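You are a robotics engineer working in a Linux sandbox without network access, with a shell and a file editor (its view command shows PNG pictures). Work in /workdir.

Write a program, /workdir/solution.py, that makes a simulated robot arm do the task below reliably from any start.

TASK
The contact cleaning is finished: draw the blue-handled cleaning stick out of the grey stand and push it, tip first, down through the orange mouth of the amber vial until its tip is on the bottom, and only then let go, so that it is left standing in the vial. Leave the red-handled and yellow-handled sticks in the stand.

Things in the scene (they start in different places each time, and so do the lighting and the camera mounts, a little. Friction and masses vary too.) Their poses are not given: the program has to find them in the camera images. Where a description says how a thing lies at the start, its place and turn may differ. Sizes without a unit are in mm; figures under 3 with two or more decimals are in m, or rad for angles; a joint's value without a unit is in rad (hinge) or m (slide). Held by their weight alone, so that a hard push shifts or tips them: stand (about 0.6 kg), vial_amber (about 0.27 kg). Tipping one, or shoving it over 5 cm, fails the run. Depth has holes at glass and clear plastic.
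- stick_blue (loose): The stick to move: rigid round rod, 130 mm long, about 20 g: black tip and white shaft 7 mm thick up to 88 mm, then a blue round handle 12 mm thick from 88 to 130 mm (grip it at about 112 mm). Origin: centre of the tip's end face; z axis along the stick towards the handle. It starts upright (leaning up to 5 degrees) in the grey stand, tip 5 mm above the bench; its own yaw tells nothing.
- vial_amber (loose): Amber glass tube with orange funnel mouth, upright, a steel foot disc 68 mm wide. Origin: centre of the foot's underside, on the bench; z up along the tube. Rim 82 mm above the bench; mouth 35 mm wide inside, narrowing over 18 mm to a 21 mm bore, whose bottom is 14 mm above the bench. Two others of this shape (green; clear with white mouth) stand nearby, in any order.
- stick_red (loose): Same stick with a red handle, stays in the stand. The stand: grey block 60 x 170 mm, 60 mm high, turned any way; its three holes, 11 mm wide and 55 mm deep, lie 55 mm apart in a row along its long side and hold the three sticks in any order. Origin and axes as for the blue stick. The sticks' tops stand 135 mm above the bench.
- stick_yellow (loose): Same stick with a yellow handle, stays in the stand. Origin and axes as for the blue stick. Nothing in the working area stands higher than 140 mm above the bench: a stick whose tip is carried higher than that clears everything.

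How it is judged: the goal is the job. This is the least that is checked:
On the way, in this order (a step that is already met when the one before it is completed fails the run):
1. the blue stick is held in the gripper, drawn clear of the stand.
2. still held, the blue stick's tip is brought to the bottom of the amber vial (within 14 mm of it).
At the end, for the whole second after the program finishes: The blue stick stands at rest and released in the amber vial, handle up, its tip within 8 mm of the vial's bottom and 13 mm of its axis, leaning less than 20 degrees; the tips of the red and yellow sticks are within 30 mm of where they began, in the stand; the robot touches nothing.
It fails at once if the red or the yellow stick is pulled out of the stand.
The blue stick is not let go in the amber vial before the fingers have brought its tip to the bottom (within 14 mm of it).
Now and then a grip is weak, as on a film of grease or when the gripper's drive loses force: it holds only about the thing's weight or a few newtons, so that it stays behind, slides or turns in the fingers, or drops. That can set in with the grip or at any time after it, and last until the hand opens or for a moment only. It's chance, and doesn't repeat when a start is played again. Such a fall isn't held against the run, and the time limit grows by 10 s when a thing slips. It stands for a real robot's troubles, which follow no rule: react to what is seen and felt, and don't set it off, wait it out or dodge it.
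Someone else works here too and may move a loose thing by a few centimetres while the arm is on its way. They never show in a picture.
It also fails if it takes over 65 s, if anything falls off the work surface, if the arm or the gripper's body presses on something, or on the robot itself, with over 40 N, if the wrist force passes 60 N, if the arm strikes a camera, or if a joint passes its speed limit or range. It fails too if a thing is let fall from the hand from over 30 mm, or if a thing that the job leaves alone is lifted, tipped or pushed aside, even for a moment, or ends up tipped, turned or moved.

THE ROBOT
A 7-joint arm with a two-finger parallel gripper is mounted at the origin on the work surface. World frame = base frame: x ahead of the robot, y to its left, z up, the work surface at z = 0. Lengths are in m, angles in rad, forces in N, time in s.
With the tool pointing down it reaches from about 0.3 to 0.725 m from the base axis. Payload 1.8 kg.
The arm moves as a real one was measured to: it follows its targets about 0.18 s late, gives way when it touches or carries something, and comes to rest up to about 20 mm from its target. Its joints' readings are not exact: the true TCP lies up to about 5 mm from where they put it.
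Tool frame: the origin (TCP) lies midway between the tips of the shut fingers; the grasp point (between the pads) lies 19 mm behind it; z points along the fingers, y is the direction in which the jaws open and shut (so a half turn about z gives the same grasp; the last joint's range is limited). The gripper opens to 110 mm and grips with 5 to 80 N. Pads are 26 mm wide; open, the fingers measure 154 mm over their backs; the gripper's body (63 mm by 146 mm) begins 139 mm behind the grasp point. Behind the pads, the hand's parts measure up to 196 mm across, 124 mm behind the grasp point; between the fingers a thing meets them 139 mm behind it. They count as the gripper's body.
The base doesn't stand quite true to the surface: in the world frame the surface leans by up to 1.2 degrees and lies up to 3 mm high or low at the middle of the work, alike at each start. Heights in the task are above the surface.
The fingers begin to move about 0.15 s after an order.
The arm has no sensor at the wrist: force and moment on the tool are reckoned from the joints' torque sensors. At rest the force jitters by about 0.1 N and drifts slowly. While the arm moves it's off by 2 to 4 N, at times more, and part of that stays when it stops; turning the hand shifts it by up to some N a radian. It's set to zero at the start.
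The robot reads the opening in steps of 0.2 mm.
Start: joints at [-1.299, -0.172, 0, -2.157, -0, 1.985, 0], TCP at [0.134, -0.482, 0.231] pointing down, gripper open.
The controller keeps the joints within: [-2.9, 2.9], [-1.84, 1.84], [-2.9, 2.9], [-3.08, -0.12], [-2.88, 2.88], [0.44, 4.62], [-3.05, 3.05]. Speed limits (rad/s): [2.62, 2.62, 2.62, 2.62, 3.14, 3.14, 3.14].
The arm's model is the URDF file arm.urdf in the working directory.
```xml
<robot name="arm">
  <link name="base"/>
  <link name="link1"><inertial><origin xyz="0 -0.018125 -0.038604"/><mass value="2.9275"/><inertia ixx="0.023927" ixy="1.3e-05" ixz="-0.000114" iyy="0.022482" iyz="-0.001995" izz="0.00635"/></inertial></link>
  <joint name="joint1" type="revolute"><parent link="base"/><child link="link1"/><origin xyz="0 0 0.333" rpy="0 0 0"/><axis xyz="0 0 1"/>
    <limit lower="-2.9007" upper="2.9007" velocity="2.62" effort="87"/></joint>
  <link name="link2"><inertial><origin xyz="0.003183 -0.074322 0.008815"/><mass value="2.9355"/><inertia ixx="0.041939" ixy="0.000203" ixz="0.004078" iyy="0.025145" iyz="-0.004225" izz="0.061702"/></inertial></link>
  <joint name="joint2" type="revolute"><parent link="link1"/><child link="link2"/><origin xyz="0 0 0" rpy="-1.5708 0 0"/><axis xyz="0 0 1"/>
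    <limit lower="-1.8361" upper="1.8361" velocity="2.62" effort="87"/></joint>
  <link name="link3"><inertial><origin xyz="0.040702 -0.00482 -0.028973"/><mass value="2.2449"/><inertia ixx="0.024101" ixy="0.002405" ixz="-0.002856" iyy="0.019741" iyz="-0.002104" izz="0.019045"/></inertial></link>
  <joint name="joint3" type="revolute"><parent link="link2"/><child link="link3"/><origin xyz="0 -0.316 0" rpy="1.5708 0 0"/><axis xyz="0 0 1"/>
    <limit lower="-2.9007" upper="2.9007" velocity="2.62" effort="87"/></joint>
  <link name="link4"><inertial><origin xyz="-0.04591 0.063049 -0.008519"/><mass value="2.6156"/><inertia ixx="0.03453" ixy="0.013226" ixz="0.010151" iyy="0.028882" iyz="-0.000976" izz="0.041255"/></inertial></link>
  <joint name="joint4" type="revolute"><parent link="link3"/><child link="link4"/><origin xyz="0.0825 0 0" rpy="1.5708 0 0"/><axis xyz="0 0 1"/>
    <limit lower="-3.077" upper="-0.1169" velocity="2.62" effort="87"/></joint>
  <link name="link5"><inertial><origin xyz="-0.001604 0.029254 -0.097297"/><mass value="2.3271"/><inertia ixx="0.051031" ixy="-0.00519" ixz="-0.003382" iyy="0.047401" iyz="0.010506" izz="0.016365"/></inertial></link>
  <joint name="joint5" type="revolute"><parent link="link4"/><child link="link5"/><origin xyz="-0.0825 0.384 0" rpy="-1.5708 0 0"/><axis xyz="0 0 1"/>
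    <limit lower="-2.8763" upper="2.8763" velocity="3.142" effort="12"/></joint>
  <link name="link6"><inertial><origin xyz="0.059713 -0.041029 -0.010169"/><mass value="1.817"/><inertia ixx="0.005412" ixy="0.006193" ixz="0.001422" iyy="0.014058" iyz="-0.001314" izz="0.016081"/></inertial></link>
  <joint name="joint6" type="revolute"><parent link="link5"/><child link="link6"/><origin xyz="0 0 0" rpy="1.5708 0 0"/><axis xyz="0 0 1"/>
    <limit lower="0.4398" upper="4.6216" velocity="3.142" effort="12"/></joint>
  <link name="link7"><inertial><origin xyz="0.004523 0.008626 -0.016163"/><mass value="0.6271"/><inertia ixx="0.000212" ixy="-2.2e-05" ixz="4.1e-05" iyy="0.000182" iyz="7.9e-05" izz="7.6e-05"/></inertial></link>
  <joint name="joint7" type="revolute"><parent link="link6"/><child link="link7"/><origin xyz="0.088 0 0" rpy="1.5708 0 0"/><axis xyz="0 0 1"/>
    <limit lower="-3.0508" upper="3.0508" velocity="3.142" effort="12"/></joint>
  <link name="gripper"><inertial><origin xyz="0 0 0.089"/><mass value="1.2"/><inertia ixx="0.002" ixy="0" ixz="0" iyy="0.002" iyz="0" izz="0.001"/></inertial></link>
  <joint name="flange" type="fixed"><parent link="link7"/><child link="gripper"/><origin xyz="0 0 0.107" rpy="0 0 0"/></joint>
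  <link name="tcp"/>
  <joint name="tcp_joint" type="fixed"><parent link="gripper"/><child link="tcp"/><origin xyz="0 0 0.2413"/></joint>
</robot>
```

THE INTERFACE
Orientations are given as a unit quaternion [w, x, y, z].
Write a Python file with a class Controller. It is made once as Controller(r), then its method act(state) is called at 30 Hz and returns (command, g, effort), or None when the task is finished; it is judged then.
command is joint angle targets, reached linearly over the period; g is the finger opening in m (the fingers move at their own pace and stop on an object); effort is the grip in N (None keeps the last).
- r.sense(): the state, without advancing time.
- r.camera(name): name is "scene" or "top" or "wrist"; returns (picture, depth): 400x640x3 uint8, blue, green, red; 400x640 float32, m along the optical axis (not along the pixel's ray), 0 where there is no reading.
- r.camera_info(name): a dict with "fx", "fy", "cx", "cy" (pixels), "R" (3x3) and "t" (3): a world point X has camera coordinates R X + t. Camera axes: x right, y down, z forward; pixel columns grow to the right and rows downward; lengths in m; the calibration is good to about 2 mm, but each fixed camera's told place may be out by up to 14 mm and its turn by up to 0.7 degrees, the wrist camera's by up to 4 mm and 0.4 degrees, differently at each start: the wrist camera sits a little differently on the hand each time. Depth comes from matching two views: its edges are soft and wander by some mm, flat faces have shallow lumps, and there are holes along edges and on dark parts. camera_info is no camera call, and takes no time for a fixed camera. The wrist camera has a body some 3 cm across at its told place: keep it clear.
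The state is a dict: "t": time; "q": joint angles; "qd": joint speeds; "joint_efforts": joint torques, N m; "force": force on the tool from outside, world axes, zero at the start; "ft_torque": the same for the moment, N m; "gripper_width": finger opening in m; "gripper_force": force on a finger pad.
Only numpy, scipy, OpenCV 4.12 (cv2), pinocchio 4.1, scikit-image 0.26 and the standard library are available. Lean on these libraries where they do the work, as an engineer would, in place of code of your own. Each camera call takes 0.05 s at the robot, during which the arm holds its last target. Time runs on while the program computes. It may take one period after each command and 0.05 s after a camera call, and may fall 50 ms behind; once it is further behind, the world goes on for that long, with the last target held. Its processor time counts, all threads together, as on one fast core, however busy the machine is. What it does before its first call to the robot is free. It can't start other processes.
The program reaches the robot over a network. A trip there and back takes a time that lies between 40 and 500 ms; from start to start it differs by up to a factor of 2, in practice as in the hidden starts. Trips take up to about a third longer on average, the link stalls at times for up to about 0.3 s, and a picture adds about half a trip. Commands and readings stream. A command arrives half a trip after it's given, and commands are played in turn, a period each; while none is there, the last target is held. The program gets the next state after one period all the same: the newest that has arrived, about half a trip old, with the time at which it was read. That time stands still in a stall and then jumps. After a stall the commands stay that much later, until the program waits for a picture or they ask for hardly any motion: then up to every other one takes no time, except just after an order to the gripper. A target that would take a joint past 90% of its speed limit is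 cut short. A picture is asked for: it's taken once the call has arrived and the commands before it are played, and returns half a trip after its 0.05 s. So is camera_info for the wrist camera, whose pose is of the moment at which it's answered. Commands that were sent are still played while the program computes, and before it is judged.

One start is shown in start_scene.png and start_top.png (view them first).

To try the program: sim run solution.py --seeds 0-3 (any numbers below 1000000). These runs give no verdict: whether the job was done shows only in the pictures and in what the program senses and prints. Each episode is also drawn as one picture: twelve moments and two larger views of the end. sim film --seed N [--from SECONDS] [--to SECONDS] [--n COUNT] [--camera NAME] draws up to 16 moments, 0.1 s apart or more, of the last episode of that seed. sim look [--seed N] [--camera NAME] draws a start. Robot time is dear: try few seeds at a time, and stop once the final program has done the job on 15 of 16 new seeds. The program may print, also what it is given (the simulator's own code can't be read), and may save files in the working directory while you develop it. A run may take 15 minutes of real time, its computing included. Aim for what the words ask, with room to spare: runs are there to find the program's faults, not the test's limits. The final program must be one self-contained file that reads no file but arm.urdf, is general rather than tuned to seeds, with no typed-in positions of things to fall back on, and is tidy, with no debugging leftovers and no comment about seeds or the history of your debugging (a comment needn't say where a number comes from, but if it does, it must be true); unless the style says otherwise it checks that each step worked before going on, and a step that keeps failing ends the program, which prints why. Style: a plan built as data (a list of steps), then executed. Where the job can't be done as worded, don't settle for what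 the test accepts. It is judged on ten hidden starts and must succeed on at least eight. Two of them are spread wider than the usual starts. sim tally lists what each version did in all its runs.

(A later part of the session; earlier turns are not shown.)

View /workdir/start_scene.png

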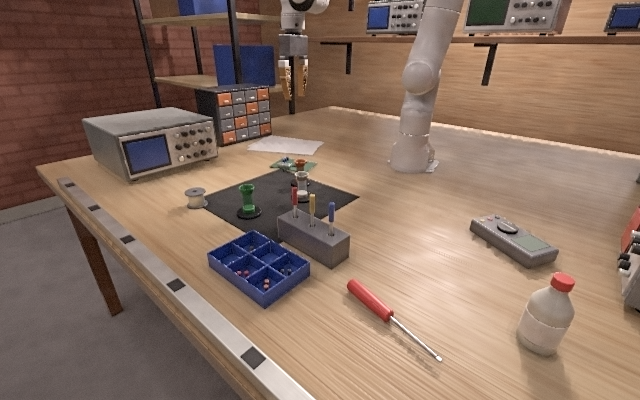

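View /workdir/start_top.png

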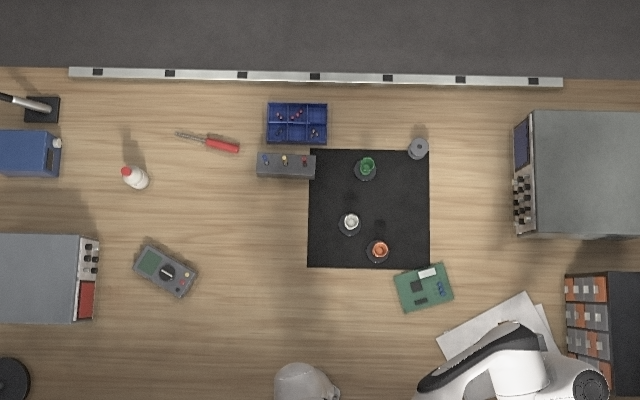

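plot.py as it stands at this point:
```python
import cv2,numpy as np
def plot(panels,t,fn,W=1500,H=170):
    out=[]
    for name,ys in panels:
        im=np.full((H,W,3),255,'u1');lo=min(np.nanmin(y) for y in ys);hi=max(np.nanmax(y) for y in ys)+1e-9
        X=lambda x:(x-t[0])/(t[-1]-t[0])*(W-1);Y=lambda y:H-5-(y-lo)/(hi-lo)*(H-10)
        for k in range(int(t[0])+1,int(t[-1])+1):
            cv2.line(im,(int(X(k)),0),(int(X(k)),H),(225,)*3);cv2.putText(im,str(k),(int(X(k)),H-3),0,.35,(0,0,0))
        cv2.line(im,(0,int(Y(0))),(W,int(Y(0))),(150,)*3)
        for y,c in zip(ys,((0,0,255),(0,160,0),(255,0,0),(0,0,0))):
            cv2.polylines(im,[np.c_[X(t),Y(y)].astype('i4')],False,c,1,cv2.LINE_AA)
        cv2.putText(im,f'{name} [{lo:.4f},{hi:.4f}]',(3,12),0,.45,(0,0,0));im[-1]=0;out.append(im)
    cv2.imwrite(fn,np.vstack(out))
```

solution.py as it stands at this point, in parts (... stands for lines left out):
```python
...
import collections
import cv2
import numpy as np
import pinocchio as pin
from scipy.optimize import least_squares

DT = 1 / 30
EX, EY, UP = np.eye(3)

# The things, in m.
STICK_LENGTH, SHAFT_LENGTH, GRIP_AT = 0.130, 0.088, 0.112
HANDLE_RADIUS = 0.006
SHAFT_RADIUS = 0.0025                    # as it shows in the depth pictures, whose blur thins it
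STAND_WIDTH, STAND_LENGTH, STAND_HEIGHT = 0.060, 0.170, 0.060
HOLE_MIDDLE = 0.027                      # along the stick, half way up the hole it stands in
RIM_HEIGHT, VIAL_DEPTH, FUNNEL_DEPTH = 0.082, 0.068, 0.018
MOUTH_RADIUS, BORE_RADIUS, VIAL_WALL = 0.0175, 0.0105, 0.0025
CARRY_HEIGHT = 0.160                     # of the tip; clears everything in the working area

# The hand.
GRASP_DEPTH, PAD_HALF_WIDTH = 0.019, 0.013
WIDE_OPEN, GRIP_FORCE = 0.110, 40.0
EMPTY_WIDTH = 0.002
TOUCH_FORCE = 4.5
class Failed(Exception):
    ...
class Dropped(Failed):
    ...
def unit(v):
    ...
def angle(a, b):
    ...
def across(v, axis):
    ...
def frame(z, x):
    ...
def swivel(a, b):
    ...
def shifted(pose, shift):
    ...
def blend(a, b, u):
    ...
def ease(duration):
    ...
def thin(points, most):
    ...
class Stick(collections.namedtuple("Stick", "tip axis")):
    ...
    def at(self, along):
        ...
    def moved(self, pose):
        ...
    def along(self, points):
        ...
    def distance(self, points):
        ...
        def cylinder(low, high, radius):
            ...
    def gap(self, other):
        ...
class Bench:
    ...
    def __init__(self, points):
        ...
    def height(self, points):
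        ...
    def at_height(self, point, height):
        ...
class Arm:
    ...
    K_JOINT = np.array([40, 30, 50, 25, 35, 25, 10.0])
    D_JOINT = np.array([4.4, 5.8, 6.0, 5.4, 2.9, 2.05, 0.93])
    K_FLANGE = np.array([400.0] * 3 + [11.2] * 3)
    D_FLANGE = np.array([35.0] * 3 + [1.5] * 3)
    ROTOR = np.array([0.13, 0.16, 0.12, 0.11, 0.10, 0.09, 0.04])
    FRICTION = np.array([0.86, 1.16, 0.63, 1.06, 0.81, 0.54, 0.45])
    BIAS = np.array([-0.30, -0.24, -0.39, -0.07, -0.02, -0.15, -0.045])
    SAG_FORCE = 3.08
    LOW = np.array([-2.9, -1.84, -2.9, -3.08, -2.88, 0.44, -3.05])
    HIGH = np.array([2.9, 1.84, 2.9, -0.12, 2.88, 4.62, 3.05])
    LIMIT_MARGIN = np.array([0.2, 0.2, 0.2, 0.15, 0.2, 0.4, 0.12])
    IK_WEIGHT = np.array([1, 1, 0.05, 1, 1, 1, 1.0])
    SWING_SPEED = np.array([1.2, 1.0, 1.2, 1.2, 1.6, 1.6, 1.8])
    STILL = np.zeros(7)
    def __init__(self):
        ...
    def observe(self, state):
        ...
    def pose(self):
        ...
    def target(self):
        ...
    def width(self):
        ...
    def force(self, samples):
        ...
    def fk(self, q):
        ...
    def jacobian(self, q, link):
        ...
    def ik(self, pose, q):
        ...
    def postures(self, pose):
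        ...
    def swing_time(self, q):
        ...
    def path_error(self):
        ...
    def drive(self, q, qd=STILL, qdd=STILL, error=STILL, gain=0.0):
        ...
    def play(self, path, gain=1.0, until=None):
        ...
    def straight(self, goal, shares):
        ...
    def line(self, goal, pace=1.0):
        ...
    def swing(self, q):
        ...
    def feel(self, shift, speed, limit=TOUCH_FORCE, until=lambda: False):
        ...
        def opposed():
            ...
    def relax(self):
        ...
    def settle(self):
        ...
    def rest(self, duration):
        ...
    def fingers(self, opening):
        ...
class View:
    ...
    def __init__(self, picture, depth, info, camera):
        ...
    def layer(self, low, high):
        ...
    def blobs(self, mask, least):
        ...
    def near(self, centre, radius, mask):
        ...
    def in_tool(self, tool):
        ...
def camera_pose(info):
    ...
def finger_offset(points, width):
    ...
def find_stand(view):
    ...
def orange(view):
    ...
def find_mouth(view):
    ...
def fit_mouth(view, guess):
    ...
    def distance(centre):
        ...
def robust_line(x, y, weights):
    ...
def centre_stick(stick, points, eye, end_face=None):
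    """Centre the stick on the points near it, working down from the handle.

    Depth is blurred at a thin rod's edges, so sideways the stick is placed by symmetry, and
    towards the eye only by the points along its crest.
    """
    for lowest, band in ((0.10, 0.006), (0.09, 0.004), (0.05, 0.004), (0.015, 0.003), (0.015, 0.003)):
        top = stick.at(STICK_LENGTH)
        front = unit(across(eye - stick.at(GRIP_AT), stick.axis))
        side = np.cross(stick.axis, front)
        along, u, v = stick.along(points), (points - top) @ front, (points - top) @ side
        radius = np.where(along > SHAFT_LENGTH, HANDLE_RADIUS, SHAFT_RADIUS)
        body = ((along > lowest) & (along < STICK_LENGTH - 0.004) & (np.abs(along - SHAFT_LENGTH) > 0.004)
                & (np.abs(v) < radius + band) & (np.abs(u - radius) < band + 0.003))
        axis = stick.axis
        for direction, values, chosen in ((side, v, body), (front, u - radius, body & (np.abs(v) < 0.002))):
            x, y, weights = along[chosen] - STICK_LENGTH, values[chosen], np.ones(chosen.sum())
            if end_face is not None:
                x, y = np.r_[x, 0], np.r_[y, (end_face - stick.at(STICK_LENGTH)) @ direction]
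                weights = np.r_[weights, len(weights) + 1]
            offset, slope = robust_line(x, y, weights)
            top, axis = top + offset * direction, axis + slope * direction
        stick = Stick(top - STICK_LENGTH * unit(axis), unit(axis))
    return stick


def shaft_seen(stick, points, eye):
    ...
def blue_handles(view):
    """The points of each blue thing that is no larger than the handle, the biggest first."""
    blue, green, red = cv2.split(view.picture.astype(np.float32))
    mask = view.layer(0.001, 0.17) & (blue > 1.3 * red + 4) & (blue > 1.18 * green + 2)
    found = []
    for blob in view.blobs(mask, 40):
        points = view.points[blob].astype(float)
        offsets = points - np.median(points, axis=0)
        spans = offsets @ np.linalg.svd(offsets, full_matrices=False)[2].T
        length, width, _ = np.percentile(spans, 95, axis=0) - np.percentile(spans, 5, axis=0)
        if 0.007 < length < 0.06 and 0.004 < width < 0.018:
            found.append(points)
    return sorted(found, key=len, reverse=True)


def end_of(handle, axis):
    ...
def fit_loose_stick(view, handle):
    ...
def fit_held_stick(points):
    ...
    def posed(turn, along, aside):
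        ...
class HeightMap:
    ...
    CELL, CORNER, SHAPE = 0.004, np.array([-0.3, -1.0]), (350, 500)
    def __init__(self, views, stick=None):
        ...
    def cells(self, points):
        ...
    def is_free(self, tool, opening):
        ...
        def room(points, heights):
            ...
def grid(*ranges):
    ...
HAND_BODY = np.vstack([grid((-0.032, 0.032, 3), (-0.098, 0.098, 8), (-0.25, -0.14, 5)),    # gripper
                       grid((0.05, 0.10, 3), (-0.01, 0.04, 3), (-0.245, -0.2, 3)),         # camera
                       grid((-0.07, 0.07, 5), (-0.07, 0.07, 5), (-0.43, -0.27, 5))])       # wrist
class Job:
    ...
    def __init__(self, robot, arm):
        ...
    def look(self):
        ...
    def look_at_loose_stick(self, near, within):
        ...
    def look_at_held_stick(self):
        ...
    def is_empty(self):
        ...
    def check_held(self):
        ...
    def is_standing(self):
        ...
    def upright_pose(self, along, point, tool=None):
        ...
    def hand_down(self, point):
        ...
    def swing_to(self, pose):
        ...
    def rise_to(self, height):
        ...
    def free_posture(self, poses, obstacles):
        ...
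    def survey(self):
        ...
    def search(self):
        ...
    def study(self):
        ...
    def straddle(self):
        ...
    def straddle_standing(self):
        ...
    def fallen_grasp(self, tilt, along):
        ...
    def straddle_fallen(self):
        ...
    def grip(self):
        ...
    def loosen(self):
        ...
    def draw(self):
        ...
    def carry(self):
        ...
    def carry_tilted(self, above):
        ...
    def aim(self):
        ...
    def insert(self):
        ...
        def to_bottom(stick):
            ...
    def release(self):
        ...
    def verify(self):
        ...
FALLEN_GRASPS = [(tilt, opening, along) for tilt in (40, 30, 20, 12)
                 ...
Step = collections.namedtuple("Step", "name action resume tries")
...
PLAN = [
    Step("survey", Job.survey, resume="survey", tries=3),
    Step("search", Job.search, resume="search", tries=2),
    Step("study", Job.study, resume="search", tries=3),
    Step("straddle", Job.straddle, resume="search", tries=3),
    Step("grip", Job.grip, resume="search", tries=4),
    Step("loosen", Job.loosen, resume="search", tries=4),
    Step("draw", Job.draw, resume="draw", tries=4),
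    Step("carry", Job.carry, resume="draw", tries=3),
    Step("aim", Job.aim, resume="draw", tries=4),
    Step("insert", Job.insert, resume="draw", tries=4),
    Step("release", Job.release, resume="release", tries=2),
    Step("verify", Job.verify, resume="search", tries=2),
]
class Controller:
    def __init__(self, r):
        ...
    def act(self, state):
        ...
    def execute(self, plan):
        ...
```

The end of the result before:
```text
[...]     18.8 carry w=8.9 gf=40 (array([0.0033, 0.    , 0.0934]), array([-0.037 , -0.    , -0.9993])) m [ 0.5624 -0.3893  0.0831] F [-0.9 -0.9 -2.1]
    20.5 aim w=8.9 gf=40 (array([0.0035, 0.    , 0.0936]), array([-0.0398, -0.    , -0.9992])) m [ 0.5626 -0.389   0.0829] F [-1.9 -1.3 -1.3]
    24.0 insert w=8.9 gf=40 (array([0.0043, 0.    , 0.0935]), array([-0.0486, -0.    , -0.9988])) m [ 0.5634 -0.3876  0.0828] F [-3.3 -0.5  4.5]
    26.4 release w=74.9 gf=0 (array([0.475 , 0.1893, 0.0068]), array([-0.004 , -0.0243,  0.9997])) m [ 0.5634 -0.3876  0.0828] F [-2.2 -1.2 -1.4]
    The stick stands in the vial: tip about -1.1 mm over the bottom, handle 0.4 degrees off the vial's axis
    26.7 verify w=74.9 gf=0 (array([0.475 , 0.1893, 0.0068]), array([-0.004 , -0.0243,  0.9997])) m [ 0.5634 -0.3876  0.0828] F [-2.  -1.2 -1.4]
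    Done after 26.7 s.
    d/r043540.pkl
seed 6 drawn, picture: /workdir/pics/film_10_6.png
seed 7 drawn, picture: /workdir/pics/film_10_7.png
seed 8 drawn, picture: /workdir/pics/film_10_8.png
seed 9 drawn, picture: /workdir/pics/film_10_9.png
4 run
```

```bash
cd /workdir; cat > lg.py <<'E'
import pickle,sys,glob,time
from solution import *
from plot import plot
np.set_printoptions(precision=4,suppress=True,linewidth=150)
a=Arm()
def views(f):
    log,sh,lens,mount,top=pickle.load(open(f,'rb'));mount=pin.SE3(mount)
    for s in sh[2:]:
        T=a.fk(s['st']['q']);yield s,T,View(s['im'],s['d'],lens,T*mount)
def curves(fs):
  P=[]
  for f in fs:
    log=pickle.load(open(f,'rb'))[0]
    t=np.array([l[0]['t'] for l in log]);p=np.array([a.fk(l[0]['q']).translation for l in log]);r=np.array([a.fk(l[2]).translation for l in log]);F=np.array([l[0]['force'] for l in log])
    plot([('z'+f,[p[:,2],r[:,2]]),('f',list(F.T)),('g',[np.array([l[0]['gripper_force'] for l in log]),np.array([l[0]['gripper_width']*1e3 for l in log]).clip(0,40)])],t,'m0.png',H=140);P.append(cv2.imread('m0.png'))
  cv2.imwrite('m0.png',np.vstack(P))
def sheet(T,n):
    while len(T)%n:T.append(T[0]*0)
    cv2.imwrite('m.png',np.vstack([np.hstack(T[i:i+n]) for i in range(0,len(T),n)]))
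E
python3 - <<'E'
from lg import *
T=[]
for f in('d/r116890.pkl','d/r659382.pkl'):
  for s,P,v in views(f):
    if s['st']['t']>15 and s['tag'] in('aim','insert','verify','straddle') and len(T)<16:
        im=cv2.resize(s['im'][150:300,250:370],None,fx=3,fy=3,interpolation=0);cv2.putText(im,f"{s['tag']} {s['st']['t']:.1f}",(0,20),0,.7,(0,0,255));T.append(im)
        b,g,r=cv2.split(v.picture.astype('f4'));m=v.layer(.1,.17)&(b>1.3*r+4)&(b>1.18*g+2)
        if m.sum()>3:
            p=v.points[m];o=p-np.median(p,0);sp=o@np.linalg.svd(o,full_matrices=False)[2].T
            print(s['tag'],m.sum(),np.percentile(sp,95,0)-np.percentile(sp,5,0),np.median(v.picture[m],0),[len(h) for h in blue_handles(v)],v.bench.normal)
sheet(T,6);curves(['d/r116890.pkl','d/r043540.pkl','d/r291898.pkl'])
E
```

View /workdir/m.png

View /workdir/m0.png

```text
aim 5 [0.0129 0.0025 0.0009] [126.  87.  77.] [] [-0.0117 -0.0088  0.9999]
insert 188 [0.0238 0.004  0.005 ] [141.  85.  70.] [183] [-0.0057 -0.0121  0.9999]
insert 600 [0.0384 0.0088 0.0053] [141.  86.  76.] [602] [-0.0111 -0.0112  0.9999]
verify 397 [0.0332 0.0149 0.0076] [182. 117. 108.] [] [-0.0117 -0.0091  0.9999]
straddle 438 [0.031  0.0171 0.0078] [172. 111.  95.] [129] [-0.0142 -0.0095  0.9999]
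straddle 464 [0.0312 0.0167 0.0082] [173. 110.  95.] [147] [-0.0143 -0.0095  0.9999]
straddle 434 [0.0137 0.0296 0.008 ] [174. 112.  96.] [] [-0.014  -0.0099  0.9999]
insert 29 [0.0224 0.0051 0.0013] [24. 14. 15.] [] [-0.0202 -0.0122  0.9997]
verify 254 [0.0181 0.0092 0.0086] [238. 155. 128.] [] [-0.0215 -0.0133  0.9997]
straddle 402 [0.0178 0.0128 0.0093] [151.  95.  77.] [416, 182, 36] [-0.017  -0.0087  0.9998]
straddle 834 [0.0283 0.0145 0.009 ] [134.  87.  79.] [] [-0.0183 -0.0079  0.9998]
straddle 393 [0.0183 0.0131 0.009 ] [148.  93.  77.] [415, 191] [-0.0173 -0.0089  0.9998]
straddle 769 [0.0232 0.0135 0.0087] [145.  92.  78.] [773] [-0.018  -0.0078  0.9998]
aim 5 [0.0677 0.0021 0.0001] [197. 132. 116.] [399] [-0.0181 -0.0109  0.9998]
aim 6 [0.2325 0.0256 0.0003] [100.  72.  68.] [] [-0.0173 -0.0092  0.9998]
```

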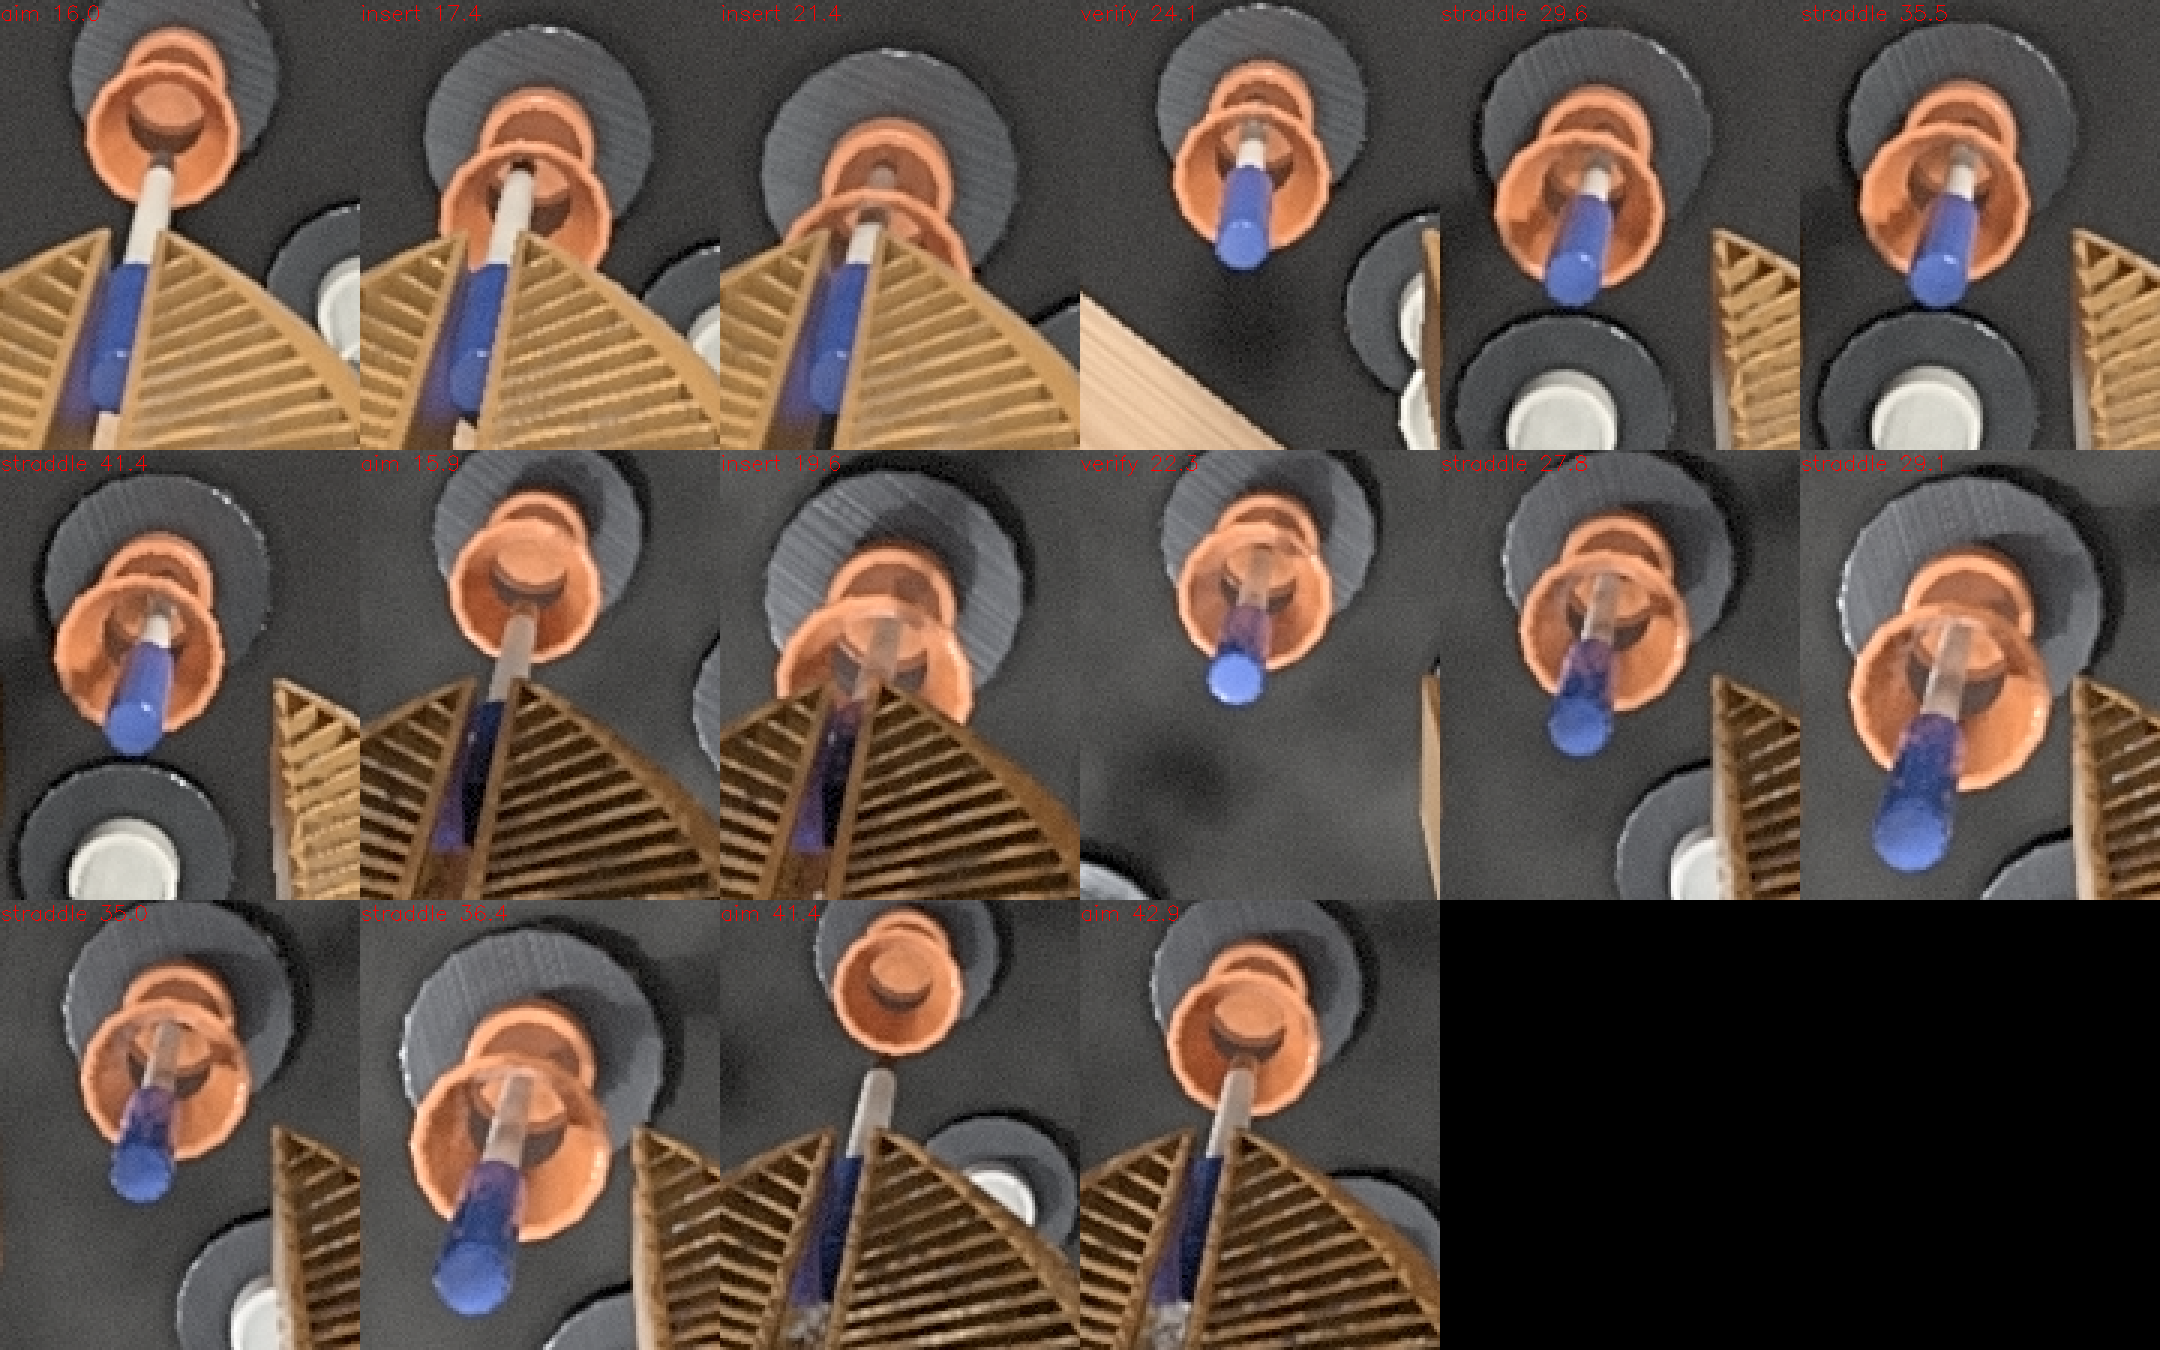

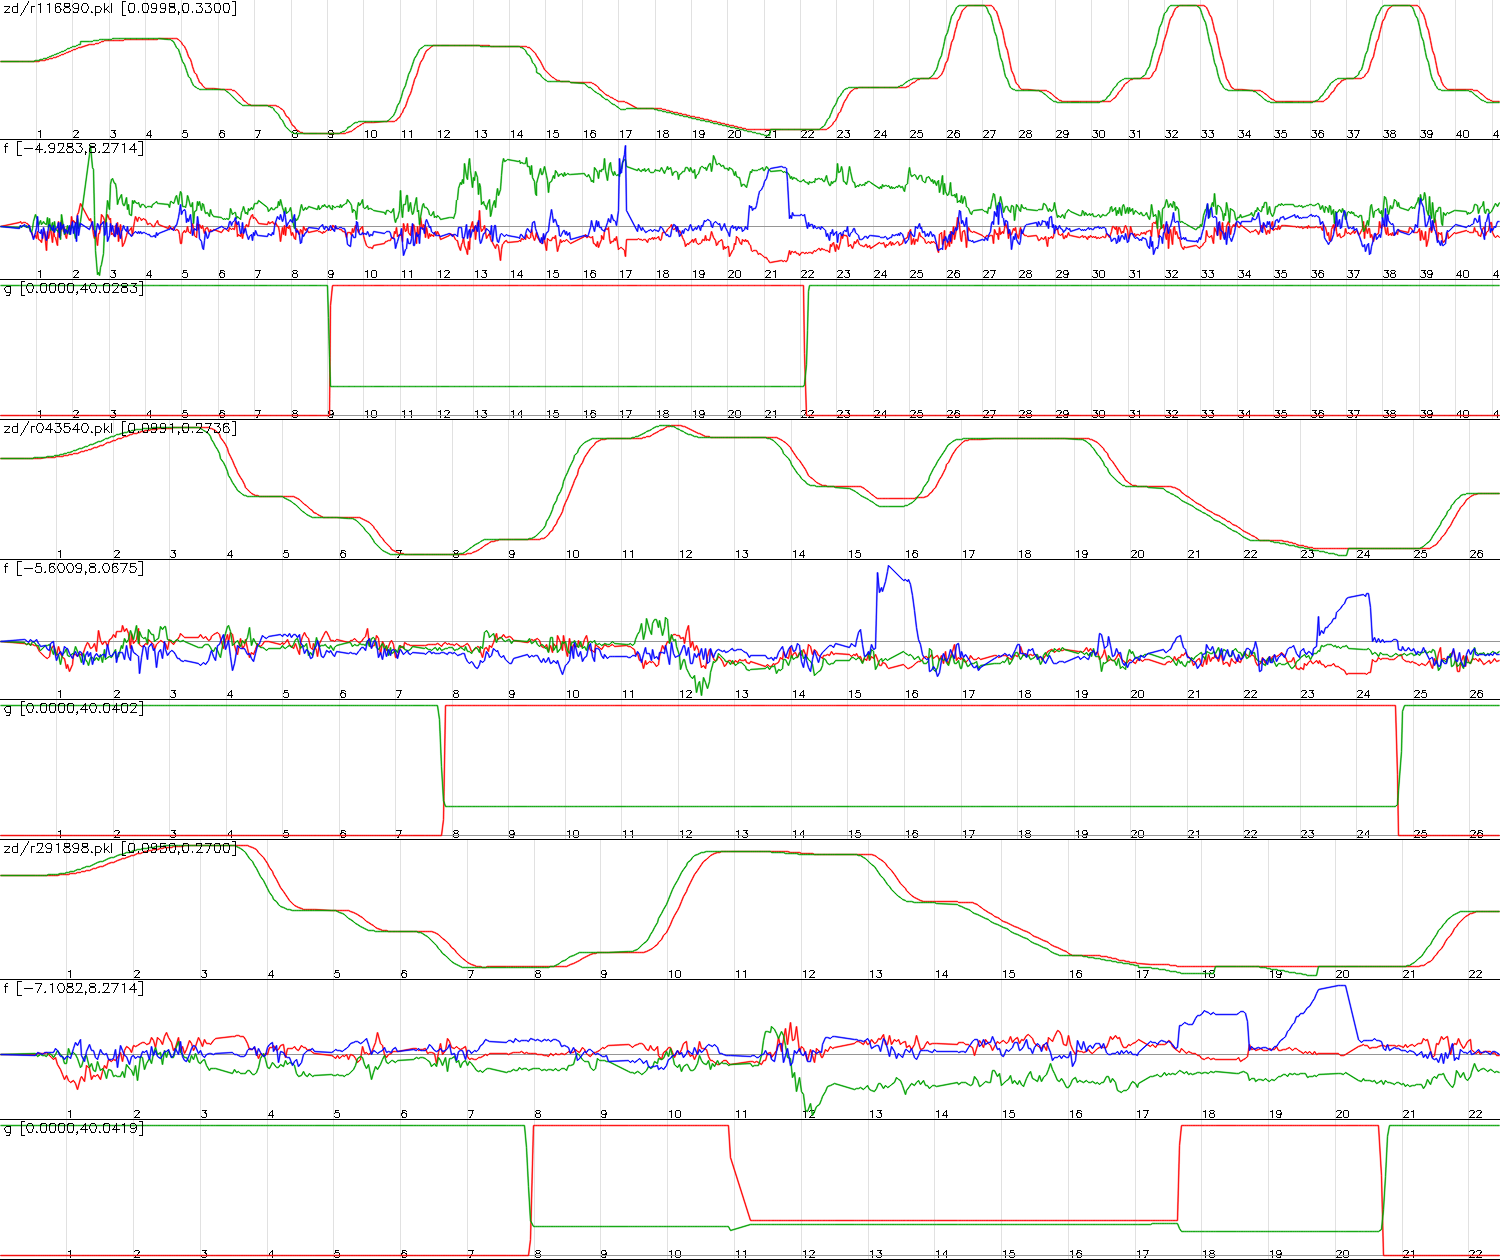

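```bash
cd /workdir; python3 - <<'E'
s=open('solution.py').read()
s=s.replace("HANDLE_RADIUS = 0.006\nSHAFT_RADIUS = 0.0025                    # as it shows in the depth pictures, whose blur thins it\n","SHAFT_RADIUS, HANDLE_RADIUS = 0.0035, 0.006\nBLUR_THINNING = 0.0012                   # by which a free shaft looks thinner in a depth picture\n")
s=s.replace("radius = np.where(along > SHAFT_LENGTH, HANDLE_RADIUS, SHAFT_RADIUS)","radius = np.where(along > SHAFT_LENGTH, HANDLE_RADIUS, SHAFT_RADIUS - BLUR_THINNING)")
s=s.replace('''        offsets = points - np.median(points, axis=0)
        spans = offsets @ np.linalg.svd(offsets, full_matrices=False)[2].T
        length, width, _ = np.percentile(spans, 95, axis=0) - np.percentile(spans, 5, axis=0)
        if 0.007 < length < 0.06 and 0.004 < width < 0.018:
            found.append(points)
''','''        offsets = points - np.median(points, axis=0)
        core = np.linalg.norm(offsets, axis=1) < 0.036
        if core.mean() > 0.75:
            spans = offsets[core] @ np.linalg.svd(offsets[core], full_matrices=False)[2].T
            width = np.subtract(*np.percentile(spans[:, 1], [90, 10]))
            if 0.003 < width < 0.016 or np.median(view.heights[blob]) > 0.1:
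                found.append(points[core])
''')
open('solution.py','w').write(s)
E
python3 - <<'E'
from lg import *
import solution
for f in glob.glob('d/r*.pkl'):
  print(f)
  for s,P,v in views(f):
    if s['tag'] in('study','straddle','verify'):
        hs=[h for h in blue_handles(v) if np.median(h[:,2])>.1];h=hs[0];o=[]
        for cap in(.003,.0015):
            def end_of(handle,axis):
                al=handle@axis;return handle[al>np.percentile(al,80)-cap].mean(0)
            solution.end_of=end_of
            k=fit_loose_stick(v,h);o+=[(P.rotation.T@(k.axis-v.bench.normal))[:2],P.actInv(k.at(.13))]
        print(s['tag'],len(hs),*o)
    if s['st']['gripper_force']>1:
        k=fit_held_stick(v.in_tool(P));o=''
        if s['tag'] in('aim','insert'):
            m=fit_mouth(v,P.act(np.array([0,0,.07])));o=P.rotation.T@(k.moved(P).tip-m)
        print('   ',s['tag'],round(s['st']['t'],1),k.tip,k.axis,o)
E
```

```text
d/r291898.pkl
study 1 [0.0016 0.0072] [ 0.0025 -0.0021  0.0406] [-0.0003  0.0093] [ 0.0024 -0.002   0.0402]
straddle 1 [0.0161 0.0003] [ 0.0005 -0.0003  0.0121] [0.0129 0.0001] [ 0.0003 -0.0003  0.0119]
straddle 1 [ 0.0161 -0.0015] [-0.0004  0.0001 -0.0363] [ 0.0115 -0.0007] [-0.0006  0.0002 -0.0366]
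    loosen 9.3 [0.0006 0.     0.0933] [-0.0144 -0.     -0.9999] 
    draw 11.2 [0.0006 0.     0.0934] [-0.012  -0.     -0.9999] 
Traceback (most recent call last):
  File "<stdin>", line 17, in <module>
  File "/workdir/solution.py", line 443, in fit_mouth
    raise Failed("the amber vial is not under the hand")
solution.Failed: the amber vial is not under the hand
```

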